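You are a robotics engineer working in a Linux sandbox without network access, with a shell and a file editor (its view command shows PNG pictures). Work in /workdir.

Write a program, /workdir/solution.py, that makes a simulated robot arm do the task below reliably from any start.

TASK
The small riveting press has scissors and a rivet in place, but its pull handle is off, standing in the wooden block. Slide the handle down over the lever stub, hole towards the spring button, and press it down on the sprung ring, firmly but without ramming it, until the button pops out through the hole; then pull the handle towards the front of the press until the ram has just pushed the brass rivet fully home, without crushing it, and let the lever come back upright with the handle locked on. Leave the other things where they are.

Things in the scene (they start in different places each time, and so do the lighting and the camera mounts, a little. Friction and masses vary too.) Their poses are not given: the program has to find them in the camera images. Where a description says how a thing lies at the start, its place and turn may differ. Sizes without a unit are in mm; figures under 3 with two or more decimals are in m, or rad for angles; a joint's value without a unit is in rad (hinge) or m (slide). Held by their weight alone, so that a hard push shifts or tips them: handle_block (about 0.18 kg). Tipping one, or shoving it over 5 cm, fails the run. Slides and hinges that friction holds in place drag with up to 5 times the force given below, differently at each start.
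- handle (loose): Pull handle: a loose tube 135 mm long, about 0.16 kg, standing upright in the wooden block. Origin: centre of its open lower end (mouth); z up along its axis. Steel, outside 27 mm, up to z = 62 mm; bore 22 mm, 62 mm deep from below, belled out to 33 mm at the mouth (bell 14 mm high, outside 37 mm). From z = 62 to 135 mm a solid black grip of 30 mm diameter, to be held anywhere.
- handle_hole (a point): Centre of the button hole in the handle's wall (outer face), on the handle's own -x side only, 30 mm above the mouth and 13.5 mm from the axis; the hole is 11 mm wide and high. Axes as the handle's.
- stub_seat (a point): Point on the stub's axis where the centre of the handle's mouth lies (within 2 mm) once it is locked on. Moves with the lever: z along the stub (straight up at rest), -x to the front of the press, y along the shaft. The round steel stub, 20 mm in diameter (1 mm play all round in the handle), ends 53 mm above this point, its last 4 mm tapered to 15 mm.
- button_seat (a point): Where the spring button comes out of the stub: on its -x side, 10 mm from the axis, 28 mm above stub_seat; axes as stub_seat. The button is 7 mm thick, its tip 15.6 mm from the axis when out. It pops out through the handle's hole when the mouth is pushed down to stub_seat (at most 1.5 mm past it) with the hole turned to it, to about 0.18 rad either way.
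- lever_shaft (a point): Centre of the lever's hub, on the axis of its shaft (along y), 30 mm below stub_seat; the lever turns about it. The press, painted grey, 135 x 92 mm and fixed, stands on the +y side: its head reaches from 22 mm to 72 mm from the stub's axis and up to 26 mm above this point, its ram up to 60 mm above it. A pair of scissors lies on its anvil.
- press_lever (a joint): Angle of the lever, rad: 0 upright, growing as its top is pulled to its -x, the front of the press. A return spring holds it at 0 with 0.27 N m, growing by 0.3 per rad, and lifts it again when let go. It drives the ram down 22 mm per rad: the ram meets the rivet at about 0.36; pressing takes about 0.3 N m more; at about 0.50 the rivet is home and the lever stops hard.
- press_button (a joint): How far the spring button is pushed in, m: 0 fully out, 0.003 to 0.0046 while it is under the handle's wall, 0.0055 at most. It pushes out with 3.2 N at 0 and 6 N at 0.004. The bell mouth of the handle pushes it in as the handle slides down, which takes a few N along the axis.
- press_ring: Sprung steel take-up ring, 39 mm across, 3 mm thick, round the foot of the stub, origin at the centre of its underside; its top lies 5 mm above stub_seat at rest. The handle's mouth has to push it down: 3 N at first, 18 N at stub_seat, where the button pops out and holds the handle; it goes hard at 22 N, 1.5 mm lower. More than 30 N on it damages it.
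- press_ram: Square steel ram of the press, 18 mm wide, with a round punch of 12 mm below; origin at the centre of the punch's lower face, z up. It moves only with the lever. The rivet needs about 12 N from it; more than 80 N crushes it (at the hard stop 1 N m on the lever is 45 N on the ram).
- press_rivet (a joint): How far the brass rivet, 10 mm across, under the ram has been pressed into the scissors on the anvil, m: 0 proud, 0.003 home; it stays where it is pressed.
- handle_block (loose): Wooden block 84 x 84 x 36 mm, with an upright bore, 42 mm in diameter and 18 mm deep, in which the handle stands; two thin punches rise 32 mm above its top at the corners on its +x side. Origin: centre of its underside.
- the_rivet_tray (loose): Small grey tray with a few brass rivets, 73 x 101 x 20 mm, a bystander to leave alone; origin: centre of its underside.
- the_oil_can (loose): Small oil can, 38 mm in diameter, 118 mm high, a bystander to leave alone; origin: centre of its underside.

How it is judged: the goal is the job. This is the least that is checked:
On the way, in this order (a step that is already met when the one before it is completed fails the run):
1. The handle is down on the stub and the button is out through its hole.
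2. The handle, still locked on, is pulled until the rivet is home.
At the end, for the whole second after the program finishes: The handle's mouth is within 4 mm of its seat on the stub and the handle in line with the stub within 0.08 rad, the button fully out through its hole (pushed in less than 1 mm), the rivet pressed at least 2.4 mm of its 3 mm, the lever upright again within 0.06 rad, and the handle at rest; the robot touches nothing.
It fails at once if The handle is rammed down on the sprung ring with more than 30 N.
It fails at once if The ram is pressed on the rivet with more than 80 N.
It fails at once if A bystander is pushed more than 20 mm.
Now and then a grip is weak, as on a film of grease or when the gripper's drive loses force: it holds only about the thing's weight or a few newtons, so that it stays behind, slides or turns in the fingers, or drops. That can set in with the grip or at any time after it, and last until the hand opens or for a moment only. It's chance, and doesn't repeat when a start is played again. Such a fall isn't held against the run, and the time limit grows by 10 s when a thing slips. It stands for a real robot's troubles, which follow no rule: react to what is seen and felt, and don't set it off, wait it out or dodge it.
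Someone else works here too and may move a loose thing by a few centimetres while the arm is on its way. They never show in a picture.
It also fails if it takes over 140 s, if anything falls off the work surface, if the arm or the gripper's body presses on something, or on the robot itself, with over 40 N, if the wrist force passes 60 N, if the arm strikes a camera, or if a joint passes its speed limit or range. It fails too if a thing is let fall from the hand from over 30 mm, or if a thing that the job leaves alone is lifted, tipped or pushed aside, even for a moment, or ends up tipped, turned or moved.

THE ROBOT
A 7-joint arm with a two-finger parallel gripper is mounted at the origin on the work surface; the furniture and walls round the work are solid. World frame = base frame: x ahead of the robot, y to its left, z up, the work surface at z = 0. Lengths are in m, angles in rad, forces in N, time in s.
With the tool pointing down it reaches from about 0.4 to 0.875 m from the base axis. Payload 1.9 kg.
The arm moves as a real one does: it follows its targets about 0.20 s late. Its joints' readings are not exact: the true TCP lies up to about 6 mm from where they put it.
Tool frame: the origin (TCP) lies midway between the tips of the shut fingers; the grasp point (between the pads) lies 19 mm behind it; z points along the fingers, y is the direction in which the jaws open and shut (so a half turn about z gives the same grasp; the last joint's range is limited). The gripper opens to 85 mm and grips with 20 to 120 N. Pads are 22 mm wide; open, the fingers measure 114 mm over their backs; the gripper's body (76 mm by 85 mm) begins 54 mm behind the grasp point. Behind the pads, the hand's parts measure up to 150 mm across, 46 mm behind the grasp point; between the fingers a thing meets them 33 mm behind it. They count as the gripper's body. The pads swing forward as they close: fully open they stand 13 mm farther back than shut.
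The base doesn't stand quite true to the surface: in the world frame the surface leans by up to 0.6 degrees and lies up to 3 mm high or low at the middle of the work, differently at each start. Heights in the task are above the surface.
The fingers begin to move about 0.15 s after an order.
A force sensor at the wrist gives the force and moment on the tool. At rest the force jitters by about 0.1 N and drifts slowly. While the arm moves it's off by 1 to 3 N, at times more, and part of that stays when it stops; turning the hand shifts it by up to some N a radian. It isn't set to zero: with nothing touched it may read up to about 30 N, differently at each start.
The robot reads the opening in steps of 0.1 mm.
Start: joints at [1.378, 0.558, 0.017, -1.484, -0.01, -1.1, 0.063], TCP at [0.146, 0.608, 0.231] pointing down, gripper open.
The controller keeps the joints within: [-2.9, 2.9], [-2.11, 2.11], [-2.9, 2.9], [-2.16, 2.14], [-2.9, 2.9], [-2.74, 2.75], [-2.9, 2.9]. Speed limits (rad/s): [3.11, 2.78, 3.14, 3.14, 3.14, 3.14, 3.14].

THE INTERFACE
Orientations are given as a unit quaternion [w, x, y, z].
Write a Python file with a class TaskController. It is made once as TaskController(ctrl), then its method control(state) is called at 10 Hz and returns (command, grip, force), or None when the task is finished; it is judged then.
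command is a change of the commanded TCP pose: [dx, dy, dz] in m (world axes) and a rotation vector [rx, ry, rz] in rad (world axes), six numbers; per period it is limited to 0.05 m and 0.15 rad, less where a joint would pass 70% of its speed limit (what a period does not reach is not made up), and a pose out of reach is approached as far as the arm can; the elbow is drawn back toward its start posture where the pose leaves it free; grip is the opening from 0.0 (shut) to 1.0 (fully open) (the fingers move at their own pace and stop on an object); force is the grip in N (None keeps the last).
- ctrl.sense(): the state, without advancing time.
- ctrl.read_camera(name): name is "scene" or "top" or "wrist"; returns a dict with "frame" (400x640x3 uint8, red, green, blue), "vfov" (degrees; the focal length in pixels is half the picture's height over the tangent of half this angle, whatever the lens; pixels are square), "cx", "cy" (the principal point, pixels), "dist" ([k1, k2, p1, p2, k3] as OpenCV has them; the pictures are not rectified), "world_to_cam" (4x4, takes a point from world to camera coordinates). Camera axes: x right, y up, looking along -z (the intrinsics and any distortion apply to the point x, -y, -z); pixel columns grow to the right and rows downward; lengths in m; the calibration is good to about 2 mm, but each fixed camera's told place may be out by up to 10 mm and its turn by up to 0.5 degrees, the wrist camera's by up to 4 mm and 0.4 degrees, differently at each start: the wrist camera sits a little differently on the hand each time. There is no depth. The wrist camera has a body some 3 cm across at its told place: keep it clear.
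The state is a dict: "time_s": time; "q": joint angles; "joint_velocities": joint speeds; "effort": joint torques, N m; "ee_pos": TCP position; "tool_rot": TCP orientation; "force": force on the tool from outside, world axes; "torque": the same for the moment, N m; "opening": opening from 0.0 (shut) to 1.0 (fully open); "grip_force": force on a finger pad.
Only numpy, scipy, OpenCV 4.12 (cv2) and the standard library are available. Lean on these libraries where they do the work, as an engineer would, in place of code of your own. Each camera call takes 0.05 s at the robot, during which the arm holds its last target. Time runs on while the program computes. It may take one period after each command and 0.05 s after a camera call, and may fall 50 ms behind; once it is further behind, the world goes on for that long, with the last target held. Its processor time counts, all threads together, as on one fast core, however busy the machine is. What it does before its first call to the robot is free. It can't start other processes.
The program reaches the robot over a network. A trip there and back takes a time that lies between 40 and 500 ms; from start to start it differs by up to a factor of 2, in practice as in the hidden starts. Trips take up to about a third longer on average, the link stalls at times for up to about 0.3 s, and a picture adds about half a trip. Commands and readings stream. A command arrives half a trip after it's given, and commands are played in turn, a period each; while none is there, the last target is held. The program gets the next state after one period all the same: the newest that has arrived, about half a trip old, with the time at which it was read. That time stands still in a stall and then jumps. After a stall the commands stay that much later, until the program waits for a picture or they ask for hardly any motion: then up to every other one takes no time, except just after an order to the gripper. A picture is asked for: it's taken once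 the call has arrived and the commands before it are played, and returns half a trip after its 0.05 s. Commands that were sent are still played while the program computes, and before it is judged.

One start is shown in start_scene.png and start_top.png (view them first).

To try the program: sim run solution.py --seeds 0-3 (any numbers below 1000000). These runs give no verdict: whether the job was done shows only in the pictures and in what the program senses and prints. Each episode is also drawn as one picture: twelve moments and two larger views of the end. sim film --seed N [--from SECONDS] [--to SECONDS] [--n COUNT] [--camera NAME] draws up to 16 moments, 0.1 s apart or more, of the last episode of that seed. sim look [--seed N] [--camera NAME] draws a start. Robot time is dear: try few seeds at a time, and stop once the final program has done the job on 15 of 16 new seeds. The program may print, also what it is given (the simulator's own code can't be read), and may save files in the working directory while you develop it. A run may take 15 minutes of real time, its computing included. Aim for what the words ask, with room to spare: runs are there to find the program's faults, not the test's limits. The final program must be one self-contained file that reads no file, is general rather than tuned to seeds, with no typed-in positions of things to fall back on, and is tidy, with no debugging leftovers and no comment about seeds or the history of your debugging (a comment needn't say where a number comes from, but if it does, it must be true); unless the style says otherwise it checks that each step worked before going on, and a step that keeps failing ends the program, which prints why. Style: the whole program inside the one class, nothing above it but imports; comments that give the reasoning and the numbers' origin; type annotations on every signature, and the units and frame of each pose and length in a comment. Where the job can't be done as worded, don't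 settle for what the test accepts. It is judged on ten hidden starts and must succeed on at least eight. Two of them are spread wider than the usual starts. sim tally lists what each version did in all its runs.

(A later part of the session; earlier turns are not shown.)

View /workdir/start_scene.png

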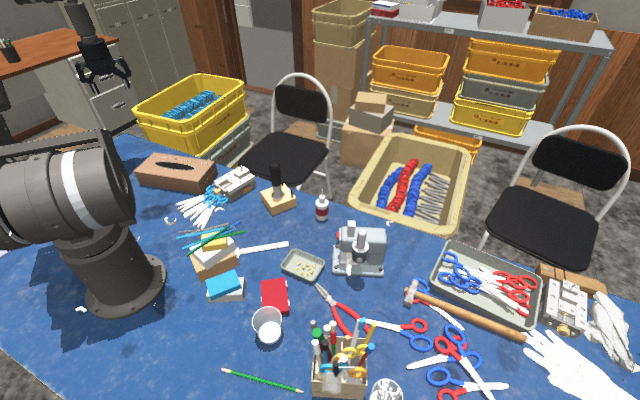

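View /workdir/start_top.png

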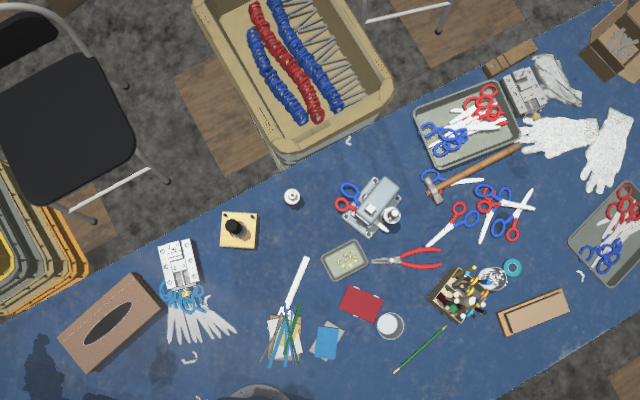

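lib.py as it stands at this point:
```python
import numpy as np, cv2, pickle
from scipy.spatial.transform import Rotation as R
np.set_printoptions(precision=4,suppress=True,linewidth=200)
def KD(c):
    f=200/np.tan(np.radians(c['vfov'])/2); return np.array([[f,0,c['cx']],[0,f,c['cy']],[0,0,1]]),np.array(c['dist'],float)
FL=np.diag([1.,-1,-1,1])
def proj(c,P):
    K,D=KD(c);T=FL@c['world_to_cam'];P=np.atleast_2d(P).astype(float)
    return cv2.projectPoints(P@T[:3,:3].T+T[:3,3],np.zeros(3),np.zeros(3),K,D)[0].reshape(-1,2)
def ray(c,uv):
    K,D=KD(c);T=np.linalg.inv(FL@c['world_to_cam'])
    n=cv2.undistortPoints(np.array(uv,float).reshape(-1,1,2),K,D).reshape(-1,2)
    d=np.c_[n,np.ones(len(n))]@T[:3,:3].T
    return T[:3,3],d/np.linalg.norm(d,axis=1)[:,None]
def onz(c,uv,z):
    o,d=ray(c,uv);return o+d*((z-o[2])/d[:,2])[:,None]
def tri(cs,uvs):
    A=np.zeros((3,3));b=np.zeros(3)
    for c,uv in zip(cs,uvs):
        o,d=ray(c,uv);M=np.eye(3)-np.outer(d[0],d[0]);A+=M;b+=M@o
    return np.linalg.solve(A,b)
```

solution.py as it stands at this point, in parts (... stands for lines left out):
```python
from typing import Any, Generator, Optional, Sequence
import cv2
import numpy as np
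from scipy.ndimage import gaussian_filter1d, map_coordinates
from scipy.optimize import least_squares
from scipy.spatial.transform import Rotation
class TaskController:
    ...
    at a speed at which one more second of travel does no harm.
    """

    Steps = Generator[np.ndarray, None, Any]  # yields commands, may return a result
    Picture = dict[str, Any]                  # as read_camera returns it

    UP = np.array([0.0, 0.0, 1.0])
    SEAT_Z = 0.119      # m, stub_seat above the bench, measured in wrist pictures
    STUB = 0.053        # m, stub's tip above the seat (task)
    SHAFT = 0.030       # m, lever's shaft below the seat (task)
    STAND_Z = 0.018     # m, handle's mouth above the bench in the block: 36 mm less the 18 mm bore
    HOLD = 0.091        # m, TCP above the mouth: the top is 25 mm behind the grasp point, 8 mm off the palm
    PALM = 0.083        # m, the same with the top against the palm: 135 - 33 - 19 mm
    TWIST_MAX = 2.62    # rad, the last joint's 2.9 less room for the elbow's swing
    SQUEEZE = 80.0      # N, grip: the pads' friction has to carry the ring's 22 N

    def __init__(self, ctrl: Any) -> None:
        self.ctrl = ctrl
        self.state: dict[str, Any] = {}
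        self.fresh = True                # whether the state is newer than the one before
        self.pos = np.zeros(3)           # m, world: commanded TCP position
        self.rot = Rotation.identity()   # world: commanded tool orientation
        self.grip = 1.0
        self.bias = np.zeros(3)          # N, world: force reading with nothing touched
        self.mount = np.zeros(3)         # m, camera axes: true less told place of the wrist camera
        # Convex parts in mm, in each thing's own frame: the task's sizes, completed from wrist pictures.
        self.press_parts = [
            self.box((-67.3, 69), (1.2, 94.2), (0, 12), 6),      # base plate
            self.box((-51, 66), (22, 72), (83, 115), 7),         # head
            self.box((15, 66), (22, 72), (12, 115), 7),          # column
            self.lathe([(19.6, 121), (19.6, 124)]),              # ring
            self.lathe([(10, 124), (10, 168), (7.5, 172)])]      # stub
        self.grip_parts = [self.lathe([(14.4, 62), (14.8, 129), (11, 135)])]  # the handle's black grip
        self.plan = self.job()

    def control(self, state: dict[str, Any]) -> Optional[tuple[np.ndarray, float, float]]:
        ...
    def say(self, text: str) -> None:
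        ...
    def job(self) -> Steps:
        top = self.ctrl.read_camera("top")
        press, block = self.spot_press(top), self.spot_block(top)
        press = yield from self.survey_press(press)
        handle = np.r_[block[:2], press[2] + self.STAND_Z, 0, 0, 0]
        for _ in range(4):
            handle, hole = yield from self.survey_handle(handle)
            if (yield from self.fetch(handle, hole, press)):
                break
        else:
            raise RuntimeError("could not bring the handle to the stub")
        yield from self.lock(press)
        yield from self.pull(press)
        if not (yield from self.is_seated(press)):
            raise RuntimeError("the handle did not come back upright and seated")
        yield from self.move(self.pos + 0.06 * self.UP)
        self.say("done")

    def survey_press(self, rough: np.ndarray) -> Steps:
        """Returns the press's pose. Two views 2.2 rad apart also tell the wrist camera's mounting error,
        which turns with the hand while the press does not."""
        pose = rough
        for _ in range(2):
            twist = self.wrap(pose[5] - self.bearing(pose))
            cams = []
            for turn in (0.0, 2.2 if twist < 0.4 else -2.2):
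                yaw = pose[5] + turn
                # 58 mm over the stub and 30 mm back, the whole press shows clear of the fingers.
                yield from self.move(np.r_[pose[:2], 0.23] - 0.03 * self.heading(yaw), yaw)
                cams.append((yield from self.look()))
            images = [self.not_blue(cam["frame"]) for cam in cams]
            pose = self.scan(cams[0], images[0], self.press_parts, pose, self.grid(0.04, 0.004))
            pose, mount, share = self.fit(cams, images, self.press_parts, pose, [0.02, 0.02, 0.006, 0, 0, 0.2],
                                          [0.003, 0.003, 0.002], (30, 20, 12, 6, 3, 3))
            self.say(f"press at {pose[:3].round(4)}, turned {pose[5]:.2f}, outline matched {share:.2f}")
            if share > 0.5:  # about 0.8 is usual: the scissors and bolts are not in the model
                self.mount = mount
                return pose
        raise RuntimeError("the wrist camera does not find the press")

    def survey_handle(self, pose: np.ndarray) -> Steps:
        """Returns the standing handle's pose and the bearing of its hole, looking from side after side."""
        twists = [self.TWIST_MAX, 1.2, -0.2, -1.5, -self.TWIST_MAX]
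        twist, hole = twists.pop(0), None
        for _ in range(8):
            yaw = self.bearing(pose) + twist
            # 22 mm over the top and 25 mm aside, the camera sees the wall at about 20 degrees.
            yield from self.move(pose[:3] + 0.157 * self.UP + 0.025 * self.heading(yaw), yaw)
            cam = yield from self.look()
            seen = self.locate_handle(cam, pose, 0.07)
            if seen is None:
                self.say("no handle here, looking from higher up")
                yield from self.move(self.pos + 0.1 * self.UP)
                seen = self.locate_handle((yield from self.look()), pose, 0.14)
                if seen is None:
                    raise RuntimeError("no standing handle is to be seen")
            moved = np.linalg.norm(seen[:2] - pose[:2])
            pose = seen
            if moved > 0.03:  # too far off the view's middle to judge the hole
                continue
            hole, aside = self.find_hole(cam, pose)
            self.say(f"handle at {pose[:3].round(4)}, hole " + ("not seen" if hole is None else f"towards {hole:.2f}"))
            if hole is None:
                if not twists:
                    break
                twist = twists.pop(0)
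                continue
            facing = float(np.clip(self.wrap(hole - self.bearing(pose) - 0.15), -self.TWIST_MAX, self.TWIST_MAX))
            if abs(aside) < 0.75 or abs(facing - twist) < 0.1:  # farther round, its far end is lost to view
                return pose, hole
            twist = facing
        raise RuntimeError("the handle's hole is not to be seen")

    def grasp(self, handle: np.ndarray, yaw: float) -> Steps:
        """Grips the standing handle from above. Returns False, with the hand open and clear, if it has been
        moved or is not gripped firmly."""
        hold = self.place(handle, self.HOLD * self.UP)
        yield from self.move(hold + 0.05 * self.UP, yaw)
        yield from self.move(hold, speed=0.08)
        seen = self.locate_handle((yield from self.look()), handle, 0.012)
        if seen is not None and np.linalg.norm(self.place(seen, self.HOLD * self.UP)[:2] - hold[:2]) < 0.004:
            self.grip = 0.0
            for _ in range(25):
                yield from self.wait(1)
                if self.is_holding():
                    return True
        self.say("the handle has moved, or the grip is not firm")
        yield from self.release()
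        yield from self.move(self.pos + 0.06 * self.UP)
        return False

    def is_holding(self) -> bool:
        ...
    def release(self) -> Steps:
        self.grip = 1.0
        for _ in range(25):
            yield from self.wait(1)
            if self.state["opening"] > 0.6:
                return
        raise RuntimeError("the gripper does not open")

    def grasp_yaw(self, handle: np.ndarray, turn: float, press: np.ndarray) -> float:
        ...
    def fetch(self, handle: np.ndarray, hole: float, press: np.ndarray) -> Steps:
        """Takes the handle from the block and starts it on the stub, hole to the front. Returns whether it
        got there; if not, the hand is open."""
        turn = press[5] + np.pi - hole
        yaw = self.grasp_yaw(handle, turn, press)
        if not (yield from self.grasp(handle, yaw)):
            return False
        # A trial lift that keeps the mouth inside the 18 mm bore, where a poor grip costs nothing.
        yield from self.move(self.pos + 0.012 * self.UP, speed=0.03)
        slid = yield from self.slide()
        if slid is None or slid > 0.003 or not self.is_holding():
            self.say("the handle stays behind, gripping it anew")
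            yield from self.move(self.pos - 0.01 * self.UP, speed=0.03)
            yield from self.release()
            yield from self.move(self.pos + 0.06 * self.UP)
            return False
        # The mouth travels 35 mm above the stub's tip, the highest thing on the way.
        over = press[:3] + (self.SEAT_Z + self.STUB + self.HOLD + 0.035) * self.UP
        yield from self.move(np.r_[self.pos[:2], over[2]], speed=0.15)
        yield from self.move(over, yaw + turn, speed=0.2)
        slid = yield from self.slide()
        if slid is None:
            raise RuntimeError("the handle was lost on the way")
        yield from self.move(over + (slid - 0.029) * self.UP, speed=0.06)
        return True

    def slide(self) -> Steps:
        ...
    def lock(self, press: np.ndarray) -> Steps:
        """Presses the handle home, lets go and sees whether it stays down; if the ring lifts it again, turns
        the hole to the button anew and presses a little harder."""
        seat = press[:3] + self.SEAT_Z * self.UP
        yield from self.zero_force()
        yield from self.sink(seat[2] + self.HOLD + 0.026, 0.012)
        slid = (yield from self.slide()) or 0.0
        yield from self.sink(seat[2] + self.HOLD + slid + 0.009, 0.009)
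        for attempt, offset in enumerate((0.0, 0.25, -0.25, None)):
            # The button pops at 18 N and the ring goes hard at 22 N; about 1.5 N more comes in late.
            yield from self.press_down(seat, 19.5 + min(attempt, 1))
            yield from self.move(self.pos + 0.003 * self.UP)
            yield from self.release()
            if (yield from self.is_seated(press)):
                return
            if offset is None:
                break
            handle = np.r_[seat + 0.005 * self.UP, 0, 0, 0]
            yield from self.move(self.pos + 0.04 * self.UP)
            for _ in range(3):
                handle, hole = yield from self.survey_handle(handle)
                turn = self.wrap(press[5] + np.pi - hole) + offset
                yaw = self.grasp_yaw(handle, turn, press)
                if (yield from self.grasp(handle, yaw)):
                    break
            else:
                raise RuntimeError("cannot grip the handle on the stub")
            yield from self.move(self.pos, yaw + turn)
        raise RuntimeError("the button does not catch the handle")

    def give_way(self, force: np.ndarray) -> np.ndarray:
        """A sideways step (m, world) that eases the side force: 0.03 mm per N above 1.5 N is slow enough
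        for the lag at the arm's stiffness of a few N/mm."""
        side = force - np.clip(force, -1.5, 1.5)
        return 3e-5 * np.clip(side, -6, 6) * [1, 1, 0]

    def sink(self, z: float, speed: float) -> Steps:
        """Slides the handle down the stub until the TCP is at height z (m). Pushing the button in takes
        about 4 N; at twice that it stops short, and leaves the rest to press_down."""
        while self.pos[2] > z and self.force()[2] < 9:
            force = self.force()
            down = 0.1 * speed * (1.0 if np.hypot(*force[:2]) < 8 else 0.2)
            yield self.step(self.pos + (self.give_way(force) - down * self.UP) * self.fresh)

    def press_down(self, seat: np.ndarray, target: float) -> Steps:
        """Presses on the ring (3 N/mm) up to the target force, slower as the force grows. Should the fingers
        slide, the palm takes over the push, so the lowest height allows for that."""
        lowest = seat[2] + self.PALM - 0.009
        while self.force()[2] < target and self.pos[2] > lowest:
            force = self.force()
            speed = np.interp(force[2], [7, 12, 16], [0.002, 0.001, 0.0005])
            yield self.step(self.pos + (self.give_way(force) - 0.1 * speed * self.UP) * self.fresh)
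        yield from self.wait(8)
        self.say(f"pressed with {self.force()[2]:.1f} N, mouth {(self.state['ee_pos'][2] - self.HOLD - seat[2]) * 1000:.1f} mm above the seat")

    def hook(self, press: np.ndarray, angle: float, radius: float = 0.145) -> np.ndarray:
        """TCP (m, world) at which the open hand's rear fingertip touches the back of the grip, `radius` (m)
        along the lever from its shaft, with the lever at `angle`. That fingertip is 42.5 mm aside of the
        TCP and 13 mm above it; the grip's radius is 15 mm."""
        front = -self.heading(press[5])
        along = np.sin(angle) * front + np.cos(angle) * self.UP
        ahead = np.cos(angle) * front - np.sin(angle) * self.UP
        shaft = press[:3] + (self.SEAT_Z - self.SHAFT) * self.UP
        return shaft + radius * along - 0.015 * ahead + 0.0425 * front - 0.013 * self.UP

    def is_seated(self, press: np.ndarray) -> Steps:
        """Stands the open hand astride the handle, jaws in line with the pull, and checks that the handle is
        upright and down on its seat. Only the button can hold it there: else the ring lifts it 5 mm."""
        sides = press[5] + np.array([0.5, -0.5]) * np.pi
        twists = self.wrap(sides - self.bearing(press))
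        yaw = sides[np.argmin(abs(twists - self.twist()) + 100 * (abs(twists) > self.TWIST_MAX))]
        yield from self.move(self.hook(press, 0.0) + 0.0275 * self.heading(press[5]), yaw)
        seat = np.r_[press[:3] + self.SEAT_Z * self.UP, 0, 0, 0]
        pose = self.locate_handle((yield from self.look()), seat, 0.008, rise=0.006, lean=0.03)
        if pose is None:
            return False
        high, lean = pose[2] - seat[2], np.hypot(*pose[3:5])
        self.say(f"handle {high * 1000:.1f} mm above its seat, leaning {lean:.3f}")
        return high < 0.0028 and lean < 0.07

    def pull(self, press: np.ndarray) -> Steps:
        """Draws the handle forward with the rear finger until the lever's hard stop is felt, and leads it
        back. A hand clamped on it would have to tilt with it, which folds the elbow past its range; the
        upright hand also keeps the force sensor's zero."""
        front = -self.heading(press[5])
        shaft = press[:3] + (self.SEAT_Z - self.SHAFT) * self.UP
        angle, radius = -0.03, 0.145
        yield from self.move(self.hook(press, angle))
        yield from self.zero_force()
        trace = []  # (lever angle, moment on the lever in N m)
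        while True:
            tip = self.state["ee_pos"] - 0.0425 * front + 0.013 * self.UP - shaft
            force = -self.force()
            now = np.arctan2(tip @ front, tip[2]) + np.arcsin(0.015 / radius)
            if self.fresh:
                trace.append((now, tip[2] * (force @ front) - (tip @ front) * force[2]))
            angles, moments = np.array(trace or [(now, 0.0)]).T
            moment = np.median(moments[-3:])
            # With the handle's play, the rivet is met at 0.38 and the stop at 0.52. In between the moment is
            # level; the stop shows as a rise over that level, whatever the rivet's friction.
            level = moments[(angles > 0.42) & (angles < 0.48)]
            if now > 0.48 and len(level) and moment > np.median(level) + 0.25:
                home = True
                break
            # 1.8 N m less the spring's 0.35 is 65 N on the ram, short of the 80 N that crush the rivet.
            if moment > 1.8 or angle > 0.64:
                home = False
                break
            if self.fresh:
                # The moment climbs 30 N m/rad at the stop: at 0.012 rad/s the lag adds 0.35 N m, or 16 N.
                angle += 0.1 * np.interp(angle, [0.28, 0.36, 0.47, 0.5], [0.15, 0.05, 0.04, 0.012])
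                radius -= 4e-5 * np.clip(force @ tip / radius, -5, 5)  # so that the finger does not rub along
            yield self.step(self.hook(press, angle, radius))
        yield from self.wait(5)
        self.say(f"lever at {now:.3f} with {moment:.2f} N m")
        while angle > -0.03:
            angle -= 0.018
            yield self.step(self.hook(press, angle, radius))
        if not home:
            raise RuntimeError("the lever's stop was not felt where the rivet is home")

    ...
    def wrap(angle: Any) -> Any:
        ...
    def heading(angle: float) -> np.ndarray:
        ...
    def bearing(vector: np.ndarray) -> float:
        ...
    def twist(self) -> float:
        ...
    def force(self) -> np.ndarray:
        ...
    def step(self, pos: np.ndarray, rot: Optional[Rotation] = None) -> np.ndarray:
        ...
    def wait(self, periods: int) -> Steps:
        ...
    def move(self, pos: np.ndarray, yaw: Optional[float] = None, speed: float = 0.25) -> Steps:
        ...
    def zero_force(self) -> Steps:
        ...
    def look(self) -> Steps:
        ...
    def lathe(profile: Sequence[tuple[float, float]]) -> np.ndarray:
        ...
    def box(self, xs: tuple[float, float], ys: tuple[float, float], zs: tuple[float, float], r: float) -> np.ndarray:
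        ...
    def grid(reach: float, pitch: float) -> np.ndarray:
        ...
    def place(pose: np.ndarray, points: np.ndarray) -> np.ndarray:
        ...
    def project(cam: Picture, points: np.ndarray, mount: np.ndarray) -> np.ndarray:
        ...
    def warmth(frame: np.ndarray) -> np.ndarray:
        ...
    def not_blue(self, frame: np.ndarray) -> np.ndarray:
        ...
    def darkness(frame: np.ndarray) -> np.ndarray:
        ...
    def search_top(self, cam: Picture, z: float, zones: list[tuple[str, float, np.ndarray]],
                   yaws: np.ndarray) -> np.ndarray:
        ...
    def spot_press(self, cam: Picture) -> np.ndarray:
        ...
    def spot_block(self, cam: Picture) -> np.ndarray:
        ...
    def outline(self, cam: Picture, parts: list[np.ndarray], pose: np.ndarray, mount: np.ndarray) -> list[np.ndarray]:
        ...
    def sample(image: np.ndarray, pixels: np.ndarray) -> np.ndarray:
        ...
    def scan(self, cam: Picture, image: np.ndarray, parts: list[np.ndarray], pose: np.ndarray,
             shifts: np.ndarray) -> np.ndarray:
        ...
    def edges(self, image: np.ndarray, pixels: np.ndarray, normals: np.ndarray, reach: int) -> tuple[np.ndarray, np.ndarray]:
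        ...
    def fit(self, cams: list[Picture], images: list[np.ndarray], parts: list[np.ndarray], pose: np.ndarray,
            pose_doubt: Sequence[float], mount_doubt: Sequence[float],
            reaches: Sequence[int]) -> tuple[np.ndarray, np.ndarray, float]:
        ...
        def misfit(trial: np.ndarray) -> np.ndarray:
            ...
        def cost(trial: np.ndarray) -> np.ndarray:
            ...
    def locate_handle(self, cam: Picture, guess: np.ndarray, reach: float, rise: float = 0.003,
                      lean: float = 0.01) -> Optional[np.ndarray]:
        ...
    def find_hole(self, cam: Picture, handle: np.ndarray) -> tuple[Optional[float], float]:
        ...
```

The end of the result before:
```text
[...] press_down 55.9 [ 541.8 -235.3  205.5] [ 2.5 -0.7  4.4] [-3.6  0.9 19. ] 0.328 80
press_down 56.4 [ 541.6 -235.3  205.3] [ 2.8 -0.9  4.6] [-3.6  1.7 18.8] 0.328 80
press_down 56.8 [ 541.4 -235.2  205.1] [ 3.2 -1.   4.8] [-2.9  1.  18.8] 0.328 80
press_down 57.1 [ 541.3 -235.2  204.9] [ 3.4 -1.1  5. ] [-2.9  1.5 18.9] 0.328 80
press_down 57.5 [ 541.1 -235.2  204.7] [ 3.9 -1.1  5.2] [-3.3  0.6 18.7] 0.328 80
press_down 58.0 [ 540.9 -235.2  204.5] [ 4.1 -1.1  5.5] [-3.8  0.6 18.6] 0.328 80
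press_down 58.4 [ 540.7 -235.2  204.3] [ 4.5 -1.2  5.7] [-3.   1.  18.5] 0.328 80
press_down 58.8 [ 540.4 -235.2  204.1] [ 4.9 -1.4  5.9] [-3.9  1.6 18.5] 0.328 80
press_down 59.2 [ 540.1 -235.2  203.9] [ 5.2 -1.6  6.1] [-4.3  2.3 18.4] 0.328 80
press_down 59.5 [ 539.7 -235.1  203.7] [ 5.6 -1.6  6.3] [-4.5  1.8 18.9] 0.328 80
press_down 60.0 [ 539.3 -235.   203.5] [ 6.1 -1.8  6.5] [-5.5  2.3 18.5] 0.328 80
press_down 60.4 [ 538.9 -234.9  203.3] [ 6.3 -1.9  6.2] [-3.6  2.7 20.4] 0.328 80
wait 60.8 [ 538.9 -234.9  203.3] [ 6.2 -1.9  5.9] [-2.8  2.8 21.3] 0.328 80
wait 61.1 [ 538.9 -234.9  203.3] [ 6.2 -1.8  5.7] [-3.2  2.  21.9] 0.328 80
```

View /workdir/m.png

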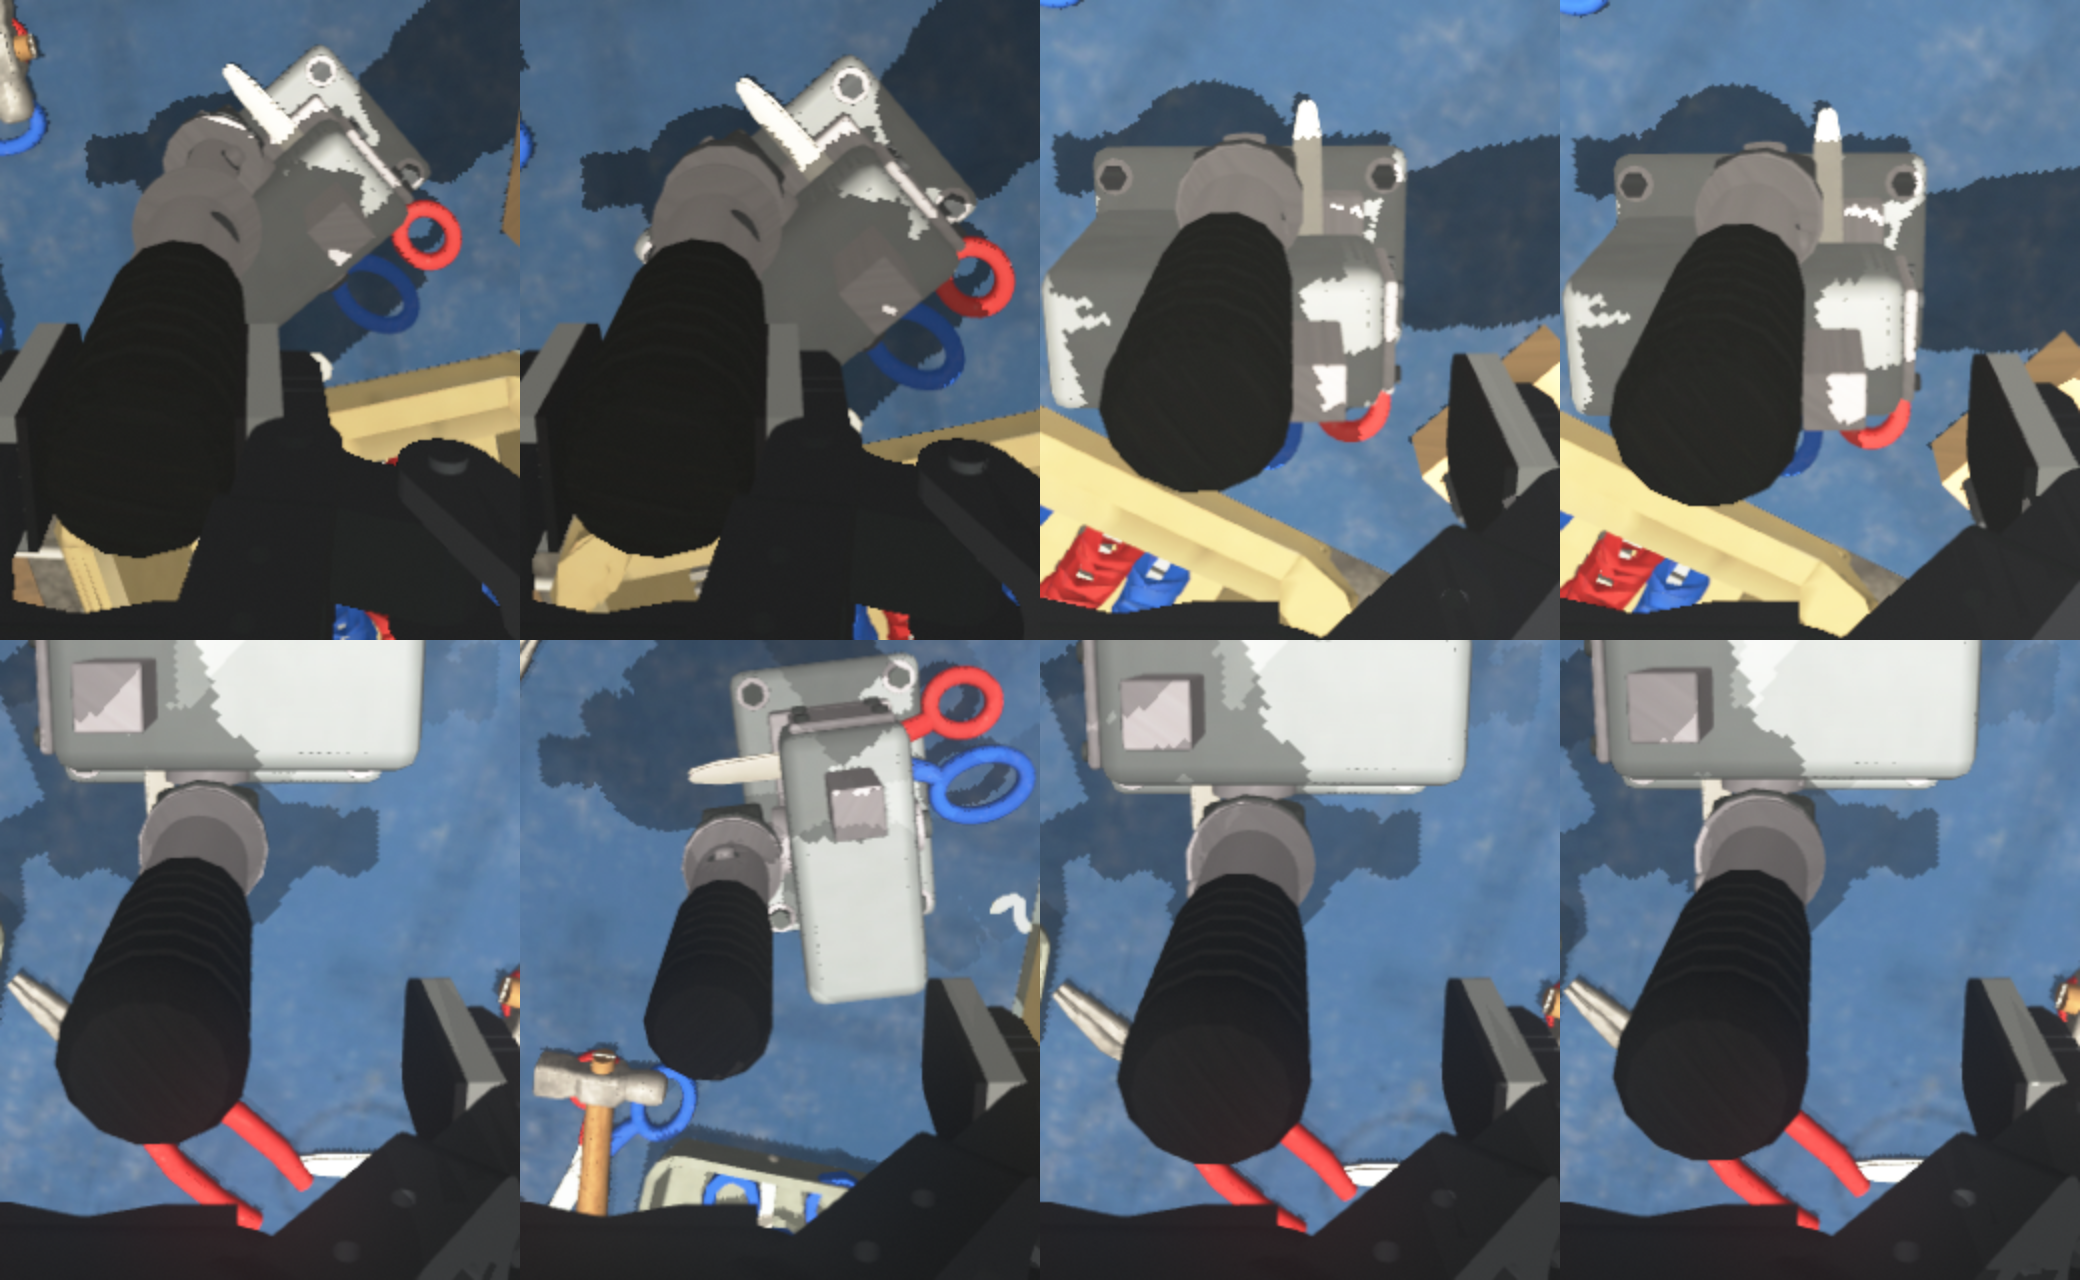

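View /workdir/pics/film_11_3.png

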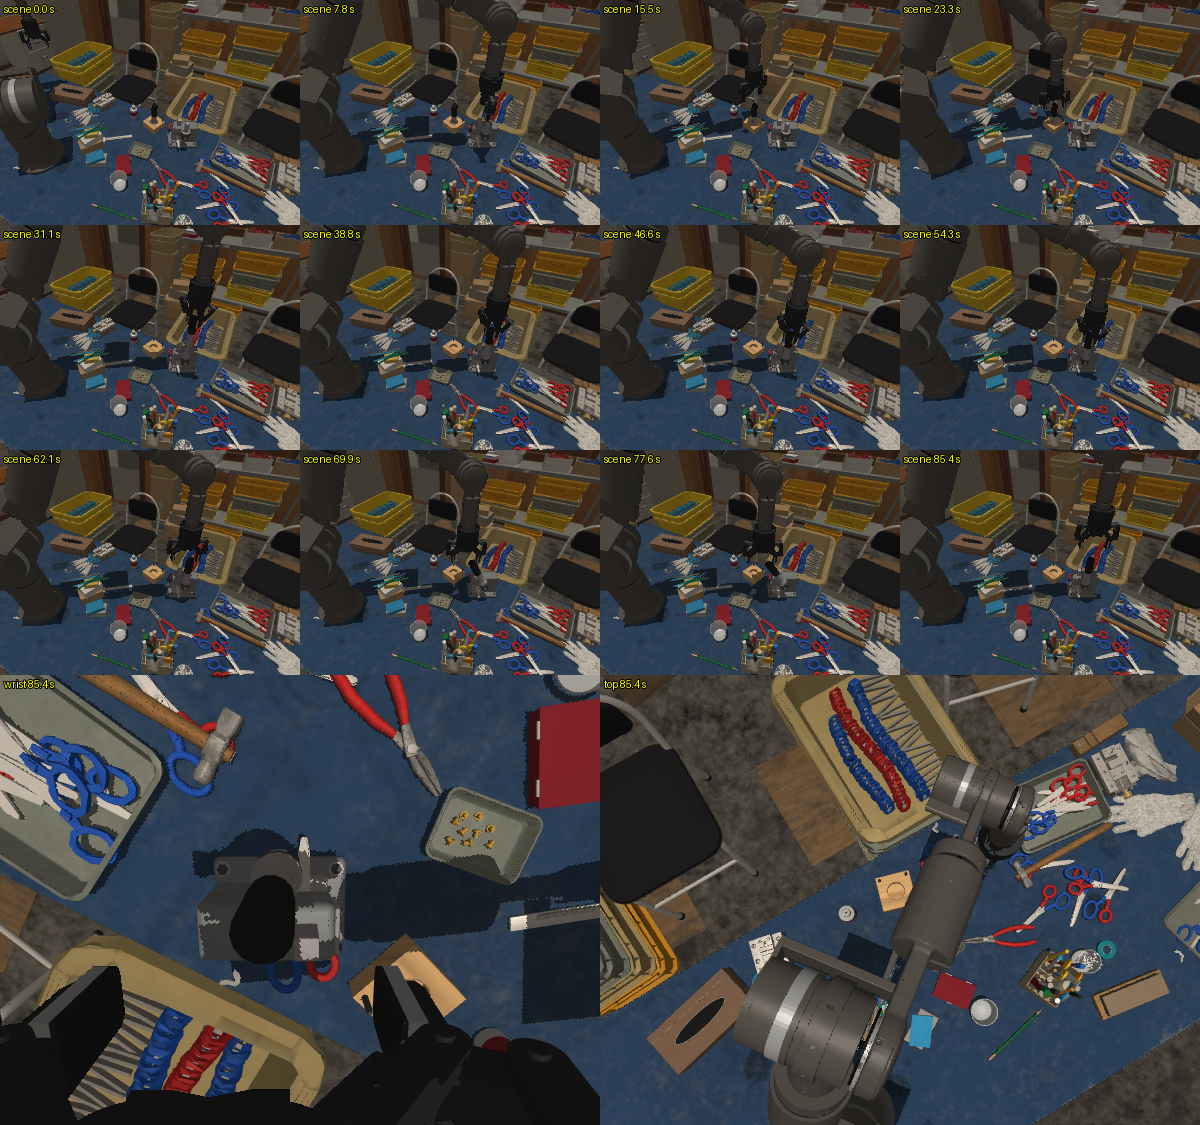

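```bash
cd /workdir; cat > tr.py <<'E'
from lib import *
import sys,re
keys=sys.argv[1:];rows=[]
for k in keys:
    log,P,said=pickle.load(open(f'd/r_{k}.pk','rb'))
    m=re.match(r'press at \[(.*)\], turned (\S+),',[s for s in said if s.startswith('press at')][-1]);pr=np.array(m[1].split(),float);yaw=float(m[2])
    front=-np.array([np.cos(yaw),np.sin(yaw),0]);up=np.array([0,0,1.]);shaft=pr+.089*up
    im=np.full((220,1500,3),255,np.uint8);cv2.putText(im,k,(5,15),0,.5,(0,0,0))
    for a in np.arange(0,.65,.05): cv2.line(im,(int(a*1200+50),0),(int(a*1200+50),220),(200,200,200));cv2.putText(im,'%.2f'%a,(int(a*1200+50),215),0,.35,(0,0,0))
    for M in (0,.5,1,1.5): cv2.line(im,(0,int(200-M*120)),(850,int(200-M*120)),(200,200,200))
    pts=[];rad=[]
    for n,s,p,b in log:
        if 'pull' in n and n[-1] in('pull','wait') and 'zero_force' not in n:
            t=s['ee_pos']-.0425*front+.013*up-shaft;f=-(s['force']-b);a=np.arctan2(t@front,t[2])+.1036
            pts.append((a*1200+50,200-120*(t[2]*(f@front)-(t@front)*f[2])));rad.append((a*1200+50,100+8*f@t/.145))
    k_=np.argmax(np.array(pts)[:,0])+3
    cv2.polylines(im,[np.int32(rad[:k_])],False,(0,200,0));cv2.polylines(im,[np.int32(pts[:k_])],False,(0,0,255));cv2.polylines(im,[np.int32(pts[k_:])],False,(255,150,150))
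    T=np.array([s['time_s'] for n,s,p,b in log]);x=860+T*630/max(T)
    for F in (0,10,20,30): cv2.line(im,(860,200-F*6),(1500,200-F*6),(200,200,200))
    cv2.polylines(im,[np.int32(np.c_[x,200-2*np.array([s['grip_force'] for n,s,p,b in log])])],False,(255,0,0))
    cv2.polylines(im,[np.int32(np.c_[x,200-6*np.array([(s['force']-(b if b.any() else log[0][1]['force']))[2] for n,s,p,b in log])])],False,(0,0,255))
    cv2.putText(im,'%.0f s'%max(T),(1450,15),0,.5,(0,0,0));rows.append(im)
cv2.imwrite('m.png',np.vstack(rows))
E
python3 tr.py 1258 316 3875 9599; cat > g10.py <<'E'
from lib import *
import sys,re,solution
v=solution.TaskController(None)
for k in sys.argv[1:]:
    log,P,said=pickle.load(open(f'd/r_{k}.pk','rb'))
    m=re.match(r'press at \[(.*)\], turned (\S+),',said[0]);pr=np.r_[np.array(m[1].split(),float),0,0,float(m[2])]
    for c in P[-2:]:
        v.mount=c['mount'];h=v.locate_handle(c,np.r_[pr[:3]+[0,0,.119],0,0,0],.008,.006,.03)
        p,_,q=v.fit([c],[v.not_blue(c['frame'])],v.press_parts[:3],pr,[.003,.003,.004,0,0,.02],[0,0,0],(6,3,3))
        print(k,((h[:3]-pr[:3])*1e3).round(1),((p[:3]-pr[:3])*1e3).round(1),round(q,2),round((h[2]-p[2])*1e3,1),v.mount)
E
python3 g10.py 1258 316 3875 9599
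```

View /workdir/m.png

```text
1258 [ -1.2  -0.1 121.5] [-0.2 -0.6 -0.6] 0.76 122.1 [0.0037 0.0025 0.0006]
1258 [  0.4  -0.9 121.4] [-0.5 -1.   0.3] 0.65 121.1 [0.0037 0.0025 0.0006]
316 [ -1.4   0.9 120.5] [-0.7 -0.3 -0.9] 0.76 121.4 [-0.0006  0.0032  0.0007]
316 [ -0.2  -1.2 120.5] [-0.9 -0.4 -0.5] 0.75 121.0 [-0.0006  0.0032  0.0007]
3875 [ -1.1   0.9 119.6] [ 2.   2.  -3.8] 0.66 123.4 [0.001  0.0001 0.0001]
3875 [  0.4   0.1 119.6] [ 2.1  2.  -3.8] 0.63 123.4 [0.001  0.0001 0.0001]
9599 [  0.8   0.3 121.6] [-1.1 -0.8 -0.4] 0.58 122.0 [0.0008 0.0003 0.0003]
9599 [  0.4  -0.5 122.1] [-1.3 -0.9  0.1] 0.56 121.9 [0.0008 0.0003 0.0003]
```

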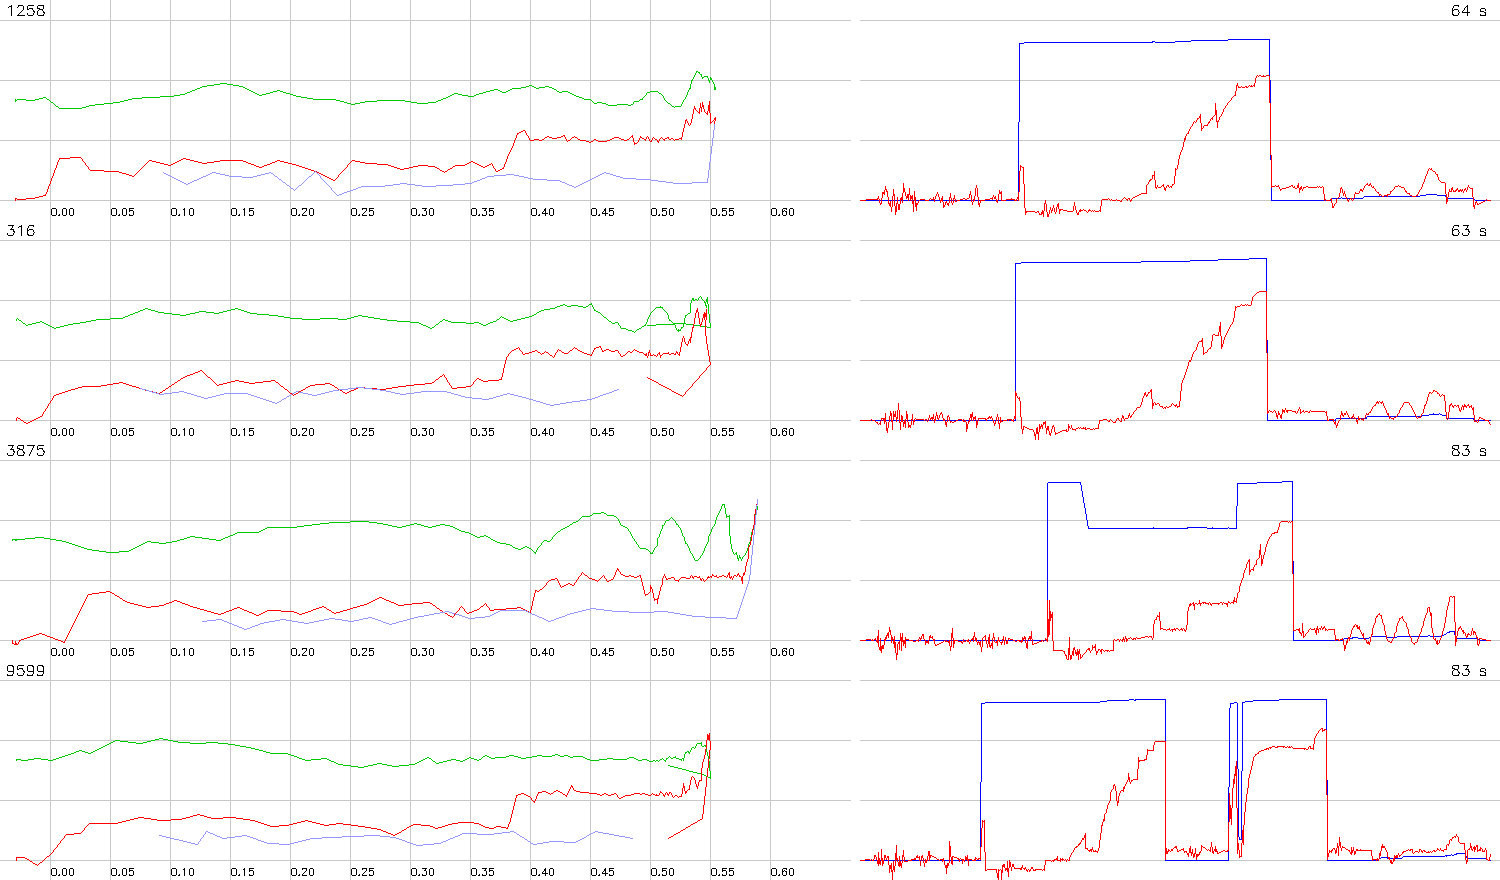

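```bash
cd /workdir; python3 - <<'E'
s=open('solution.py').read()
def rep(a,b):
    global s
    assert s.count(a)==1,a
    s=s.replace(a,b)
def between(a,b,new):
    global s
    i=s.index(a);j=s.index(b,i);s=s[:i]+new+s[j:]
rep("SEAT_Z = 0.119      # m, stub_seat above the bench, measured in wrist pictures","SEAT_Z = 0.1205     # m, stub_seat above the bench, measured in wrist pictures of the seated handle")
rep("the top is 25 mm behind the grasp point, 8 mm off the palm\n    PALM = 0.083        # m, the same with the top against the palm: 135 - 33 - 19 mm\n","the top is 25 mm behind the grasp point, 8 mm off the palm\n")
rep("        self.grip = 1.0\n        self.bias","        self.grip = 1.0\n        self.hold = self.HOLD            # m, TCP above the held handle's mouth; grows if the handle slides\n        self.bias")
between("        for _ in range(4):\n            handle, hole","        yield from self.pull",'''        for _ in range(4):
            handle, hole = yield from self.survey_handle(handle)
            if (yield from self.fetch(handle, hole, press)):
                break
        else:
            raise RuntimeError("could not bring the handle to the stub")
        yield from self.lock(press)
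''')
rep("        twist, hole = twists.pop(0), None\n","        if self.twist() < -1:\n            twists.reverse()\n        twist = twists.pop(0)\n")
rep("            self.grip = 0.0\n","            self.grip, self.hold = 0.0, self.HOLD\n")
rep('''        slid = yield from self.slide()
        if slid is None or slid > 0.003 or not self.is_holding():''','''        if not (yield from self.check_hold()) or self.hold > self.HOLD + 0.004 or not self.is_holding():''')
between("        slid = yield from self.slide()\n        if slid is None:","    def give_way",'''        if not (yield from self.check_hold()):
            raise RuntimeError("the handle was lost on the way")
        seat = press[2] + self.SEAT_Z
        yield from self.move(np.r_[press[:2], seat + self.STUB + self.hold + 0.006], speed=0.06)
        yield from self.zero_force()
        yield from self.sink(seat + self.hold + 0.026, 0.012)
        if (yield from self.check_hold()):  # the ring must not be met early by a handle that has slid
            yield from self.sink(seat + self.hold + 0.008, 0.009)
        return True

    def check_hold(self) -> Steps:
        """Measures how low the handle hangs in the fingers. Returns whether it is there at all."""
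        cam = yield from self.look()
        image = self.darkness(cam["frame"])
        held = np.r_[self.pos - self.HOLD * self.UP, 0, 0, 0]
        pose = self.scan(cam, image, self.grip_parts, held, np.outer(np.arange(-0.036, 0.007, 0.002), self.UP))
        pose, _, share = self.fit([cam], [image], self.grip_parts, pose, [0.001, 0.001, 0.003, 0.004, 0.004, 0],
                                  [0, 0, 0], (8, 5, 3))
        slid = held[2] - pose[2]
        self.say(f"in hand: slid {slid * 1000:.1f} mm, outline matched {share:.2f}")
        if share < 0.35 or self.state["opening"] < 0.28:  # about 0.6 is usual: the black fingers hide the rest
            return False
        self.hold = self.HOLD + (slid if slid > 0.0025 else 0.0)  # the reading scatters by about 1 mm
        return True

    def lock(self, press: np.ndarray) -> Steps:
        """Presses the handle home, lets go and sees whether it stays down. If the ring lifts it again, grips
        it anew and turns the hole to the button once more, at last a little to either side."""
        offsets = [0.0, 0.0, 0.25, -0.25]
        for _ in range(5):
            if (yield from self.press_down(press)):
                offsets.pop(0)
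            yield from self.move(self.pos + 0.003 * self.UP)
            yield from self.release()
            if (yield from self.is_seated(press)):
                return
            if not offsets:
                break
            handle = np.r_[press[:3] + (self.SEAT_Z + 0.005) * self.UP, 0, 0, 0]
            yield from self.move(self.pos + 0.04 * self.UP)
            for _ in range(3):
                handle, hole = yield from self.survey_handle(handle)
                turn = self.wrap(press[5] + np.pi - hole) + offsets[0]
                yaw = self.grasp_yaw(handle, turn, press)
                if (yield from self.grasp(handle, yaw)):
                    break
            else:
                raise RuntimeError("cannot grip the handle on the stub")
            yield from self.move(self.pos, yaw + turn)
        raise RuntimeError("the button does not catch the handle")

''')
between("    def give_way","    def hook",'''    def give_way(self, force: np.ndarray) -> np.ndarray:
        """A sideways step (m, world) that eases a side force beyond the 2.5 N or so that the button causes.
        0.03 mm per N is slow enough for the lag at the arm's stiffness of a few N/mm. It stops 2 mm ahead of
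        the arm, whose joints stick under load, so that no jerk is stored up."""
        step = 3e-5 * np.clip(force - np.clip(force, -2.5, 2.5), -6, 6) * [1, 1, 0]
        return step * ((self.pos - self.state["ee_pos"]) * np.sign(step) < 0.002)

    def sink(self, z: float, speed: float) -> Steps:
        """Slides the handle down the stub until the TCP is at height z (m). Pushing the button in takes
        about 4 N; at twice that it stops short, and leaves the rest to press_down."""
        while self.pos[2] > z and self.force()[2] < 9:
            force = self.force()
            down = 0.1 * speed * (1.0 if np.hypot(*force[:2]) < 8 else 0.2)
            yield self.step(self.pos + (self.give_way(force) - down * self.UP) * self.fresh)

    def press_down(self, press: np.ndarray) -> Steps:
        """Presses on the ring (3 N/mm), slower as the force grows, up to 19.5 N; the lag adds up to 2 N. That
        is past the 18 N at the seat and short of the 22 N at which the ring goes hard. Returns whether the
        force was reached: it is not if the fingers slide down the grip instead."""
        seat = press[2] + self.SEAT_Z
        while self.force()[2] < 19.5:
            force, mouth = self.force(), self.state["ee_pos"][2] - self.hold
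            if mouth < seat - (0.002 if force[2] < 10 else 0.006) or self.pos[2] - self.hold < seat - 0.014:
                self.say(f"the fingers slide at {force[2]:.1f} N")
                return False
            speed = np.interp(force[2], [7, 12, 16], [0.002, 0.001, 0.0005])
            yield self.step(self.pos + (self.give_way(force) - 0.1 * speed * self.UP) * self.fresh)
        yield from self.wait(8)
        # The mouth is now about 1 mm below the seat: a second measure of its height, as good as the camera's.
        felt = self.state["ee_pos"][2] - self.hold + 0.001 - seat
        self.say(f"pressed with {self.force()[2]:.1f} N, seat felt {felt * 1000:.1f} mm above where it was seen")
        if abs(felt) < 0.003:
            press[2] += felt / 2
        return True

''')
rep("return high < 0.0028 and lean < 0.07","return high < 0.003 and lean < 0.1  # the lean includes up to 0.04 of play on the stub")
rep("radius -= 4e-5","radius -= 1e-5")
rep("(angles < 0.48)]\n            if now > 0.48","(angles < 0.49)]\n            if now > 0.5")
rep("the rivet is met at 0.38 and the stop at 0.52.","the rivet is met at about 0.38 and the stop at 0.52 to 0.58.\n            #")
rep("angle > 0.64","angle > 0.66")
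rep("        self.ctrl = ctrl\n","        self.ctrl = ctrl\n")
s=s.replace("{pose[:3].round(4)}","{(pose[:3] * 1000).round(1)} mm")
open('solution.py','w').write(s)
t=open('tr.py').read().replace(r"(.*)\], turned",r"(.*)\] mm, turned").replace("float);yaw","float)/1e3;yaw");open('tr.py','w').write(t)
E
cat solution.py dbg_tail.py > dbg.py; sim run dbg.py --seeds 5-12
```

```text
seed 5: ran (62.06 s, 0.76 s of it while the program computed)
  peaks (forces smoothed over 0.04 s; joint_speed as a share of its limit): {'wrist_N': 18.42, 'joint_speed': 0.38}
  printed:
      10.1 s  press at [ 590.7 -287.9   -4.4] mm, turned -0.73, outline matched 0.86
      12.3 s  handle at [ 515.  -126.7   15.2] mm, hole towards 2.59
      16.7 s  in hand: slid -0.2 mm, outline matched 0.66
      19.8 s  in hand: slid -0.8 mm, outline matched 0.58
      26.0 s  in hand: slid 0.1 mm, outline matched 0.57
      37.6 s  pressed with 19.7 N, seat felt 0.4 mm above where it was seen
      40.7 s  handle 0.4 mm above its seat, leaning 0.011
      55.3 s  lever at 0.540 with 0.79 N m
      59.9 s  handle 1.0 mm above its seat, leaning 0.025
      60.4 s  done
    key 1932
seed 6: ran (81.86 s, 0.81 s of it while the program computed)
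  peaks (forces smoothed over 0.04 s; joint_speed as a share of its limit): {'wrist_N': 18.54, 'joint_speed': 0.39}
  printed:
      10.5 s  press at [ 508.  -209.5    3.6] mm, turned -0.69, outline matched 0.86
      13.2 s  handle at [462.3  39.3  22.5] mm, hole towards -3.05
      17.9 s  in hand: slid -0.2 mm, outline matched 0.57
      21.5 s  in hand: slid 0.8 mm, outline matched 0.57
      29.0 s  in hand: slid 1.2 mm, outline matched 0.55
      36.9 s  the fingers slide at 5.3 N
      40.2 s  handle 4.4 mm above its seat, leaning 0.023
      43.2 s  handle at [ 507.9 -208.7  129.3] mm, hole towards 2.48
      53.9 s  pressed with 20.2 N, seat felt 1.5 mm above where it was seen
      57.3 s  handle -0.3 mm above its seat, leaning 0.020
      74.6 s  lever at 0.570 with 0.77 N m
      79.6 s  handle -0.0 mm above its seat, leaning 0.017
      80.1 s  done
    key 4353
seed 7: ran (72.31 s, 0.77 s of it while the program computed)
  peaks (forces smoothed over 0.04 s; joint_speed as a share of its limit): {'wrist_N': 19.86, 'joint_speed': 0.39}
  printed:
      10.6 s  press at [ 5.758e+02 -3.111e+02  4.000e-01] mm, turned -0.75, outline matched 0.80
      14.2 s  handle at [469.2  49.9  19.6] mm, hole towards 3.14
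      19.1 s  in hand: slid 0.0 mm, outline matched 0.64
      23.1 s  in hand: slid 2.1 mm, outline matched 0.60
      30.7 s  in hand: slid 0.8 mm, outline matched 0.63
      44.5 s  pressed with 20.5 N, seat felt -1.5 mm above where it was seen
      47.8 s  handle 0.3 mm above its seat, leaning 0.007
      65.1 s  lever at 0.567 with 0.81 N m
      70.0 s  handle 0.4 mm above its seat, leaning 0.006
      70.5 s  done
    key 2296
seed 8: ran (66.2 s, 0.8 s of it while the program computed)
  peaks (forces smoothed over 0.04 s; joint_speed as a share of its limit): {'wrist_N': 18.38, 'joint_speed': 0.39}
  printed:
      10.0 s  press at [ 5.192e+02 -2.340e+02  1.000e-01] mm, turned -0.58, outline matched 0.82
      12.4 s  handle at [484.9 -29.3  17.7] mm, hole towards 2.59
      17.0 s  in hand: slid -0.4 mm, outline matched 0.63
      20.2 s  in hand: slid -1.6 mm, outline matched 0.62
      27.4 s  in hand: slid -0.5 mm, outline matched 0.63
      39.5 s  pressed with 19.6 N, seat felt -0.9 mm above where it was seen
      42.3 s  handle 0.1 mm above its seat, leaning 0.012
      59.4 s  lever at 0.567 with 0.85 N m
      64.1 s  handle 0.3 mm above its seat, leaning 0.014
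      64.6 s  done
    key 145
seed 9: ran (68.71 s, 0.79 s of it while the program computed)
  peaks (forces smoothed over 0.04 s; joint_speed as a share of its limit): {'wrist_N': 18.95, 'joint_speed': 0.39}
  printed:
      10.2 s  press at [ 5.763e+02 -2.902e+02 -4.000e-01] mm, turned -0.50, outline matched 0.85
      13.5 s  handle at [430.   77.7  18.5] mm, hole towards 3.12
      18.3 s  in hand: slid -0.5 mm, outline matched 0.55
      22.4 s  in hand: slid 1.2 mm, outline matched 0.53
      29.8 s  in hand: slid -0.4 mm, outline matched 0.57
      42.9 s  pressed with 20.6 N, seat felt 0.5 mm above where it was seen
      45.8 s  handle 0.3 mm above its seat, leaning 0.010
      61.7 s  lever at 0.554 with 0.82 N m
      66.5 s  handle 0.5 mm above its seat, leaning 0.007
      67.0 s  done
    key 4304
seed 10: ran (69.42 s, 0.86 s of it while the program computed)
  peaks (forces smoothed over 0.04 s; joint_speed as a share of its limit): {'wrist_N': 17.92, 'joint_speed': 0.38}
  printed:
      10.6 s  press at [ 588.4 -240.7   -2.5] mm, turned -0.79, outline matched 0.81
      13.9 s  handle at [443.5  53.8  17.4] mm, hole towards -2.93
      19.0 s  in hand: slid -0.4 mm, outline matched 0.62
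      22.9 s  in hand: slid 3.0 mm, outline matched 0.36
      30.5 s  in hand: slid 0.2 mm, outline matched 0.62
      42.8 s  pressed with 19.5 N, seat felt 0.1 mm above where it was seen
      46.2 s  handle -0.2 mm above its seat, leaning 0.016
      62.2 s  lever at 0.553 with 0.85 N m
      67.1 s  handle 0.2 mm above its seat, leaning 0.016
      67.6 s  done
    key 2724
seed 11: ran (69.29 s, 0.76 s of it while the program computed)
  peaks (forces smoothed over 0.04 s; joint_speed as a share of its limit): {'wrist_N': 18.59, 'joint_speed': 0.38}
  printed:
      10.5 s  press at [ 582.4 -258.    -4.6] mm, turned -0.84, outline matched 0.79
      13.2 s  handle at [471.2 -17.7  12.4] mm, hole towards 3.06
      18.1 s  in hand: slid 0.5 mm, outline matched 0.64
      21.8 s  in hand: slid 1.5 mm, outline matched 0.61
      29.3 s  in hand: slid 0.4 mm, outline matched 0.64
      41.7 s  pressed with 19.9 N, seat felt 0.2 mm above where it was seen
      45.2 s  handle 0.2 mm above its seat, leaning 0.016
      62.0 s  lever at 0.565 with 0.78 N m
      67.0 s  handle 1.0 mm above its seat, leaning 0.017
      67.5 s  done
    key 6429
seed 12: ran (87.38 s, 0.82 s of it while the program computed)
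  peaks (forces smoothed over 0.04 s; joint_speed as a share of its limit): {'wrist_N': 17.86, 'joint_speed': 0.39}
  printed:
      10.8 s  press at [ 597.  -290.6    3.1] mm, turned -0.76, outline matched 0.80
      13.8 s  handle at [510.1 -22.5  19.9] mm, hole towards -3.11
      18.8 s  in hand: slid 1.2 mm, outline matched 0.57
      18.8 s  the handle stays behind, gripping it anew
      22.0 s  handle at [511.2 -21.6  19.5] mm, hole towards -3.00
      29.1 s  handle at [511.9 -20.7  19.2] mm, hole towards -2.90
      34.9 s  in hand: slid 2.1 mm, outline matched 0.52
      38.8 s  in hand: slid 1.7 mm, outline matched 0.45
      46.3 s  in hand: slid 0.5 mm, outline matched 0.52
      58.5 s  pressed with 19.5 N, seat felt 0.4 mm above where it was seen
      61.3 s  handle 0.8 mm above its seat, leaning 0.017
      80.0 s  lever at 0.584 with 0.79 N m
      85.1 s  handle 0.7 mm above its seat, leaning 0.021
      85.6 s  done
    key 3271
seed 5 drawn, picture: /workdir/pics/film_19_5.png
seed 6 drawn, picture: /workdir/pics/film_19_6.png
seed 7 drawn, picture: /workdir/pics/film_19_7.png
seed 8 drawn, picture: /workdir/pics/film_19_8.png
seed 9 drawn, picture: /workdir/pics/film_19_9.png
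seed 10 drawn, picture: /workdir/pics/film_19_10.png
seed 11 drawn, picture: /workdir/pics/film_19_11.png
seed 12 drawn, picture: /workdir/pics/film_19_12.png
8 run
```

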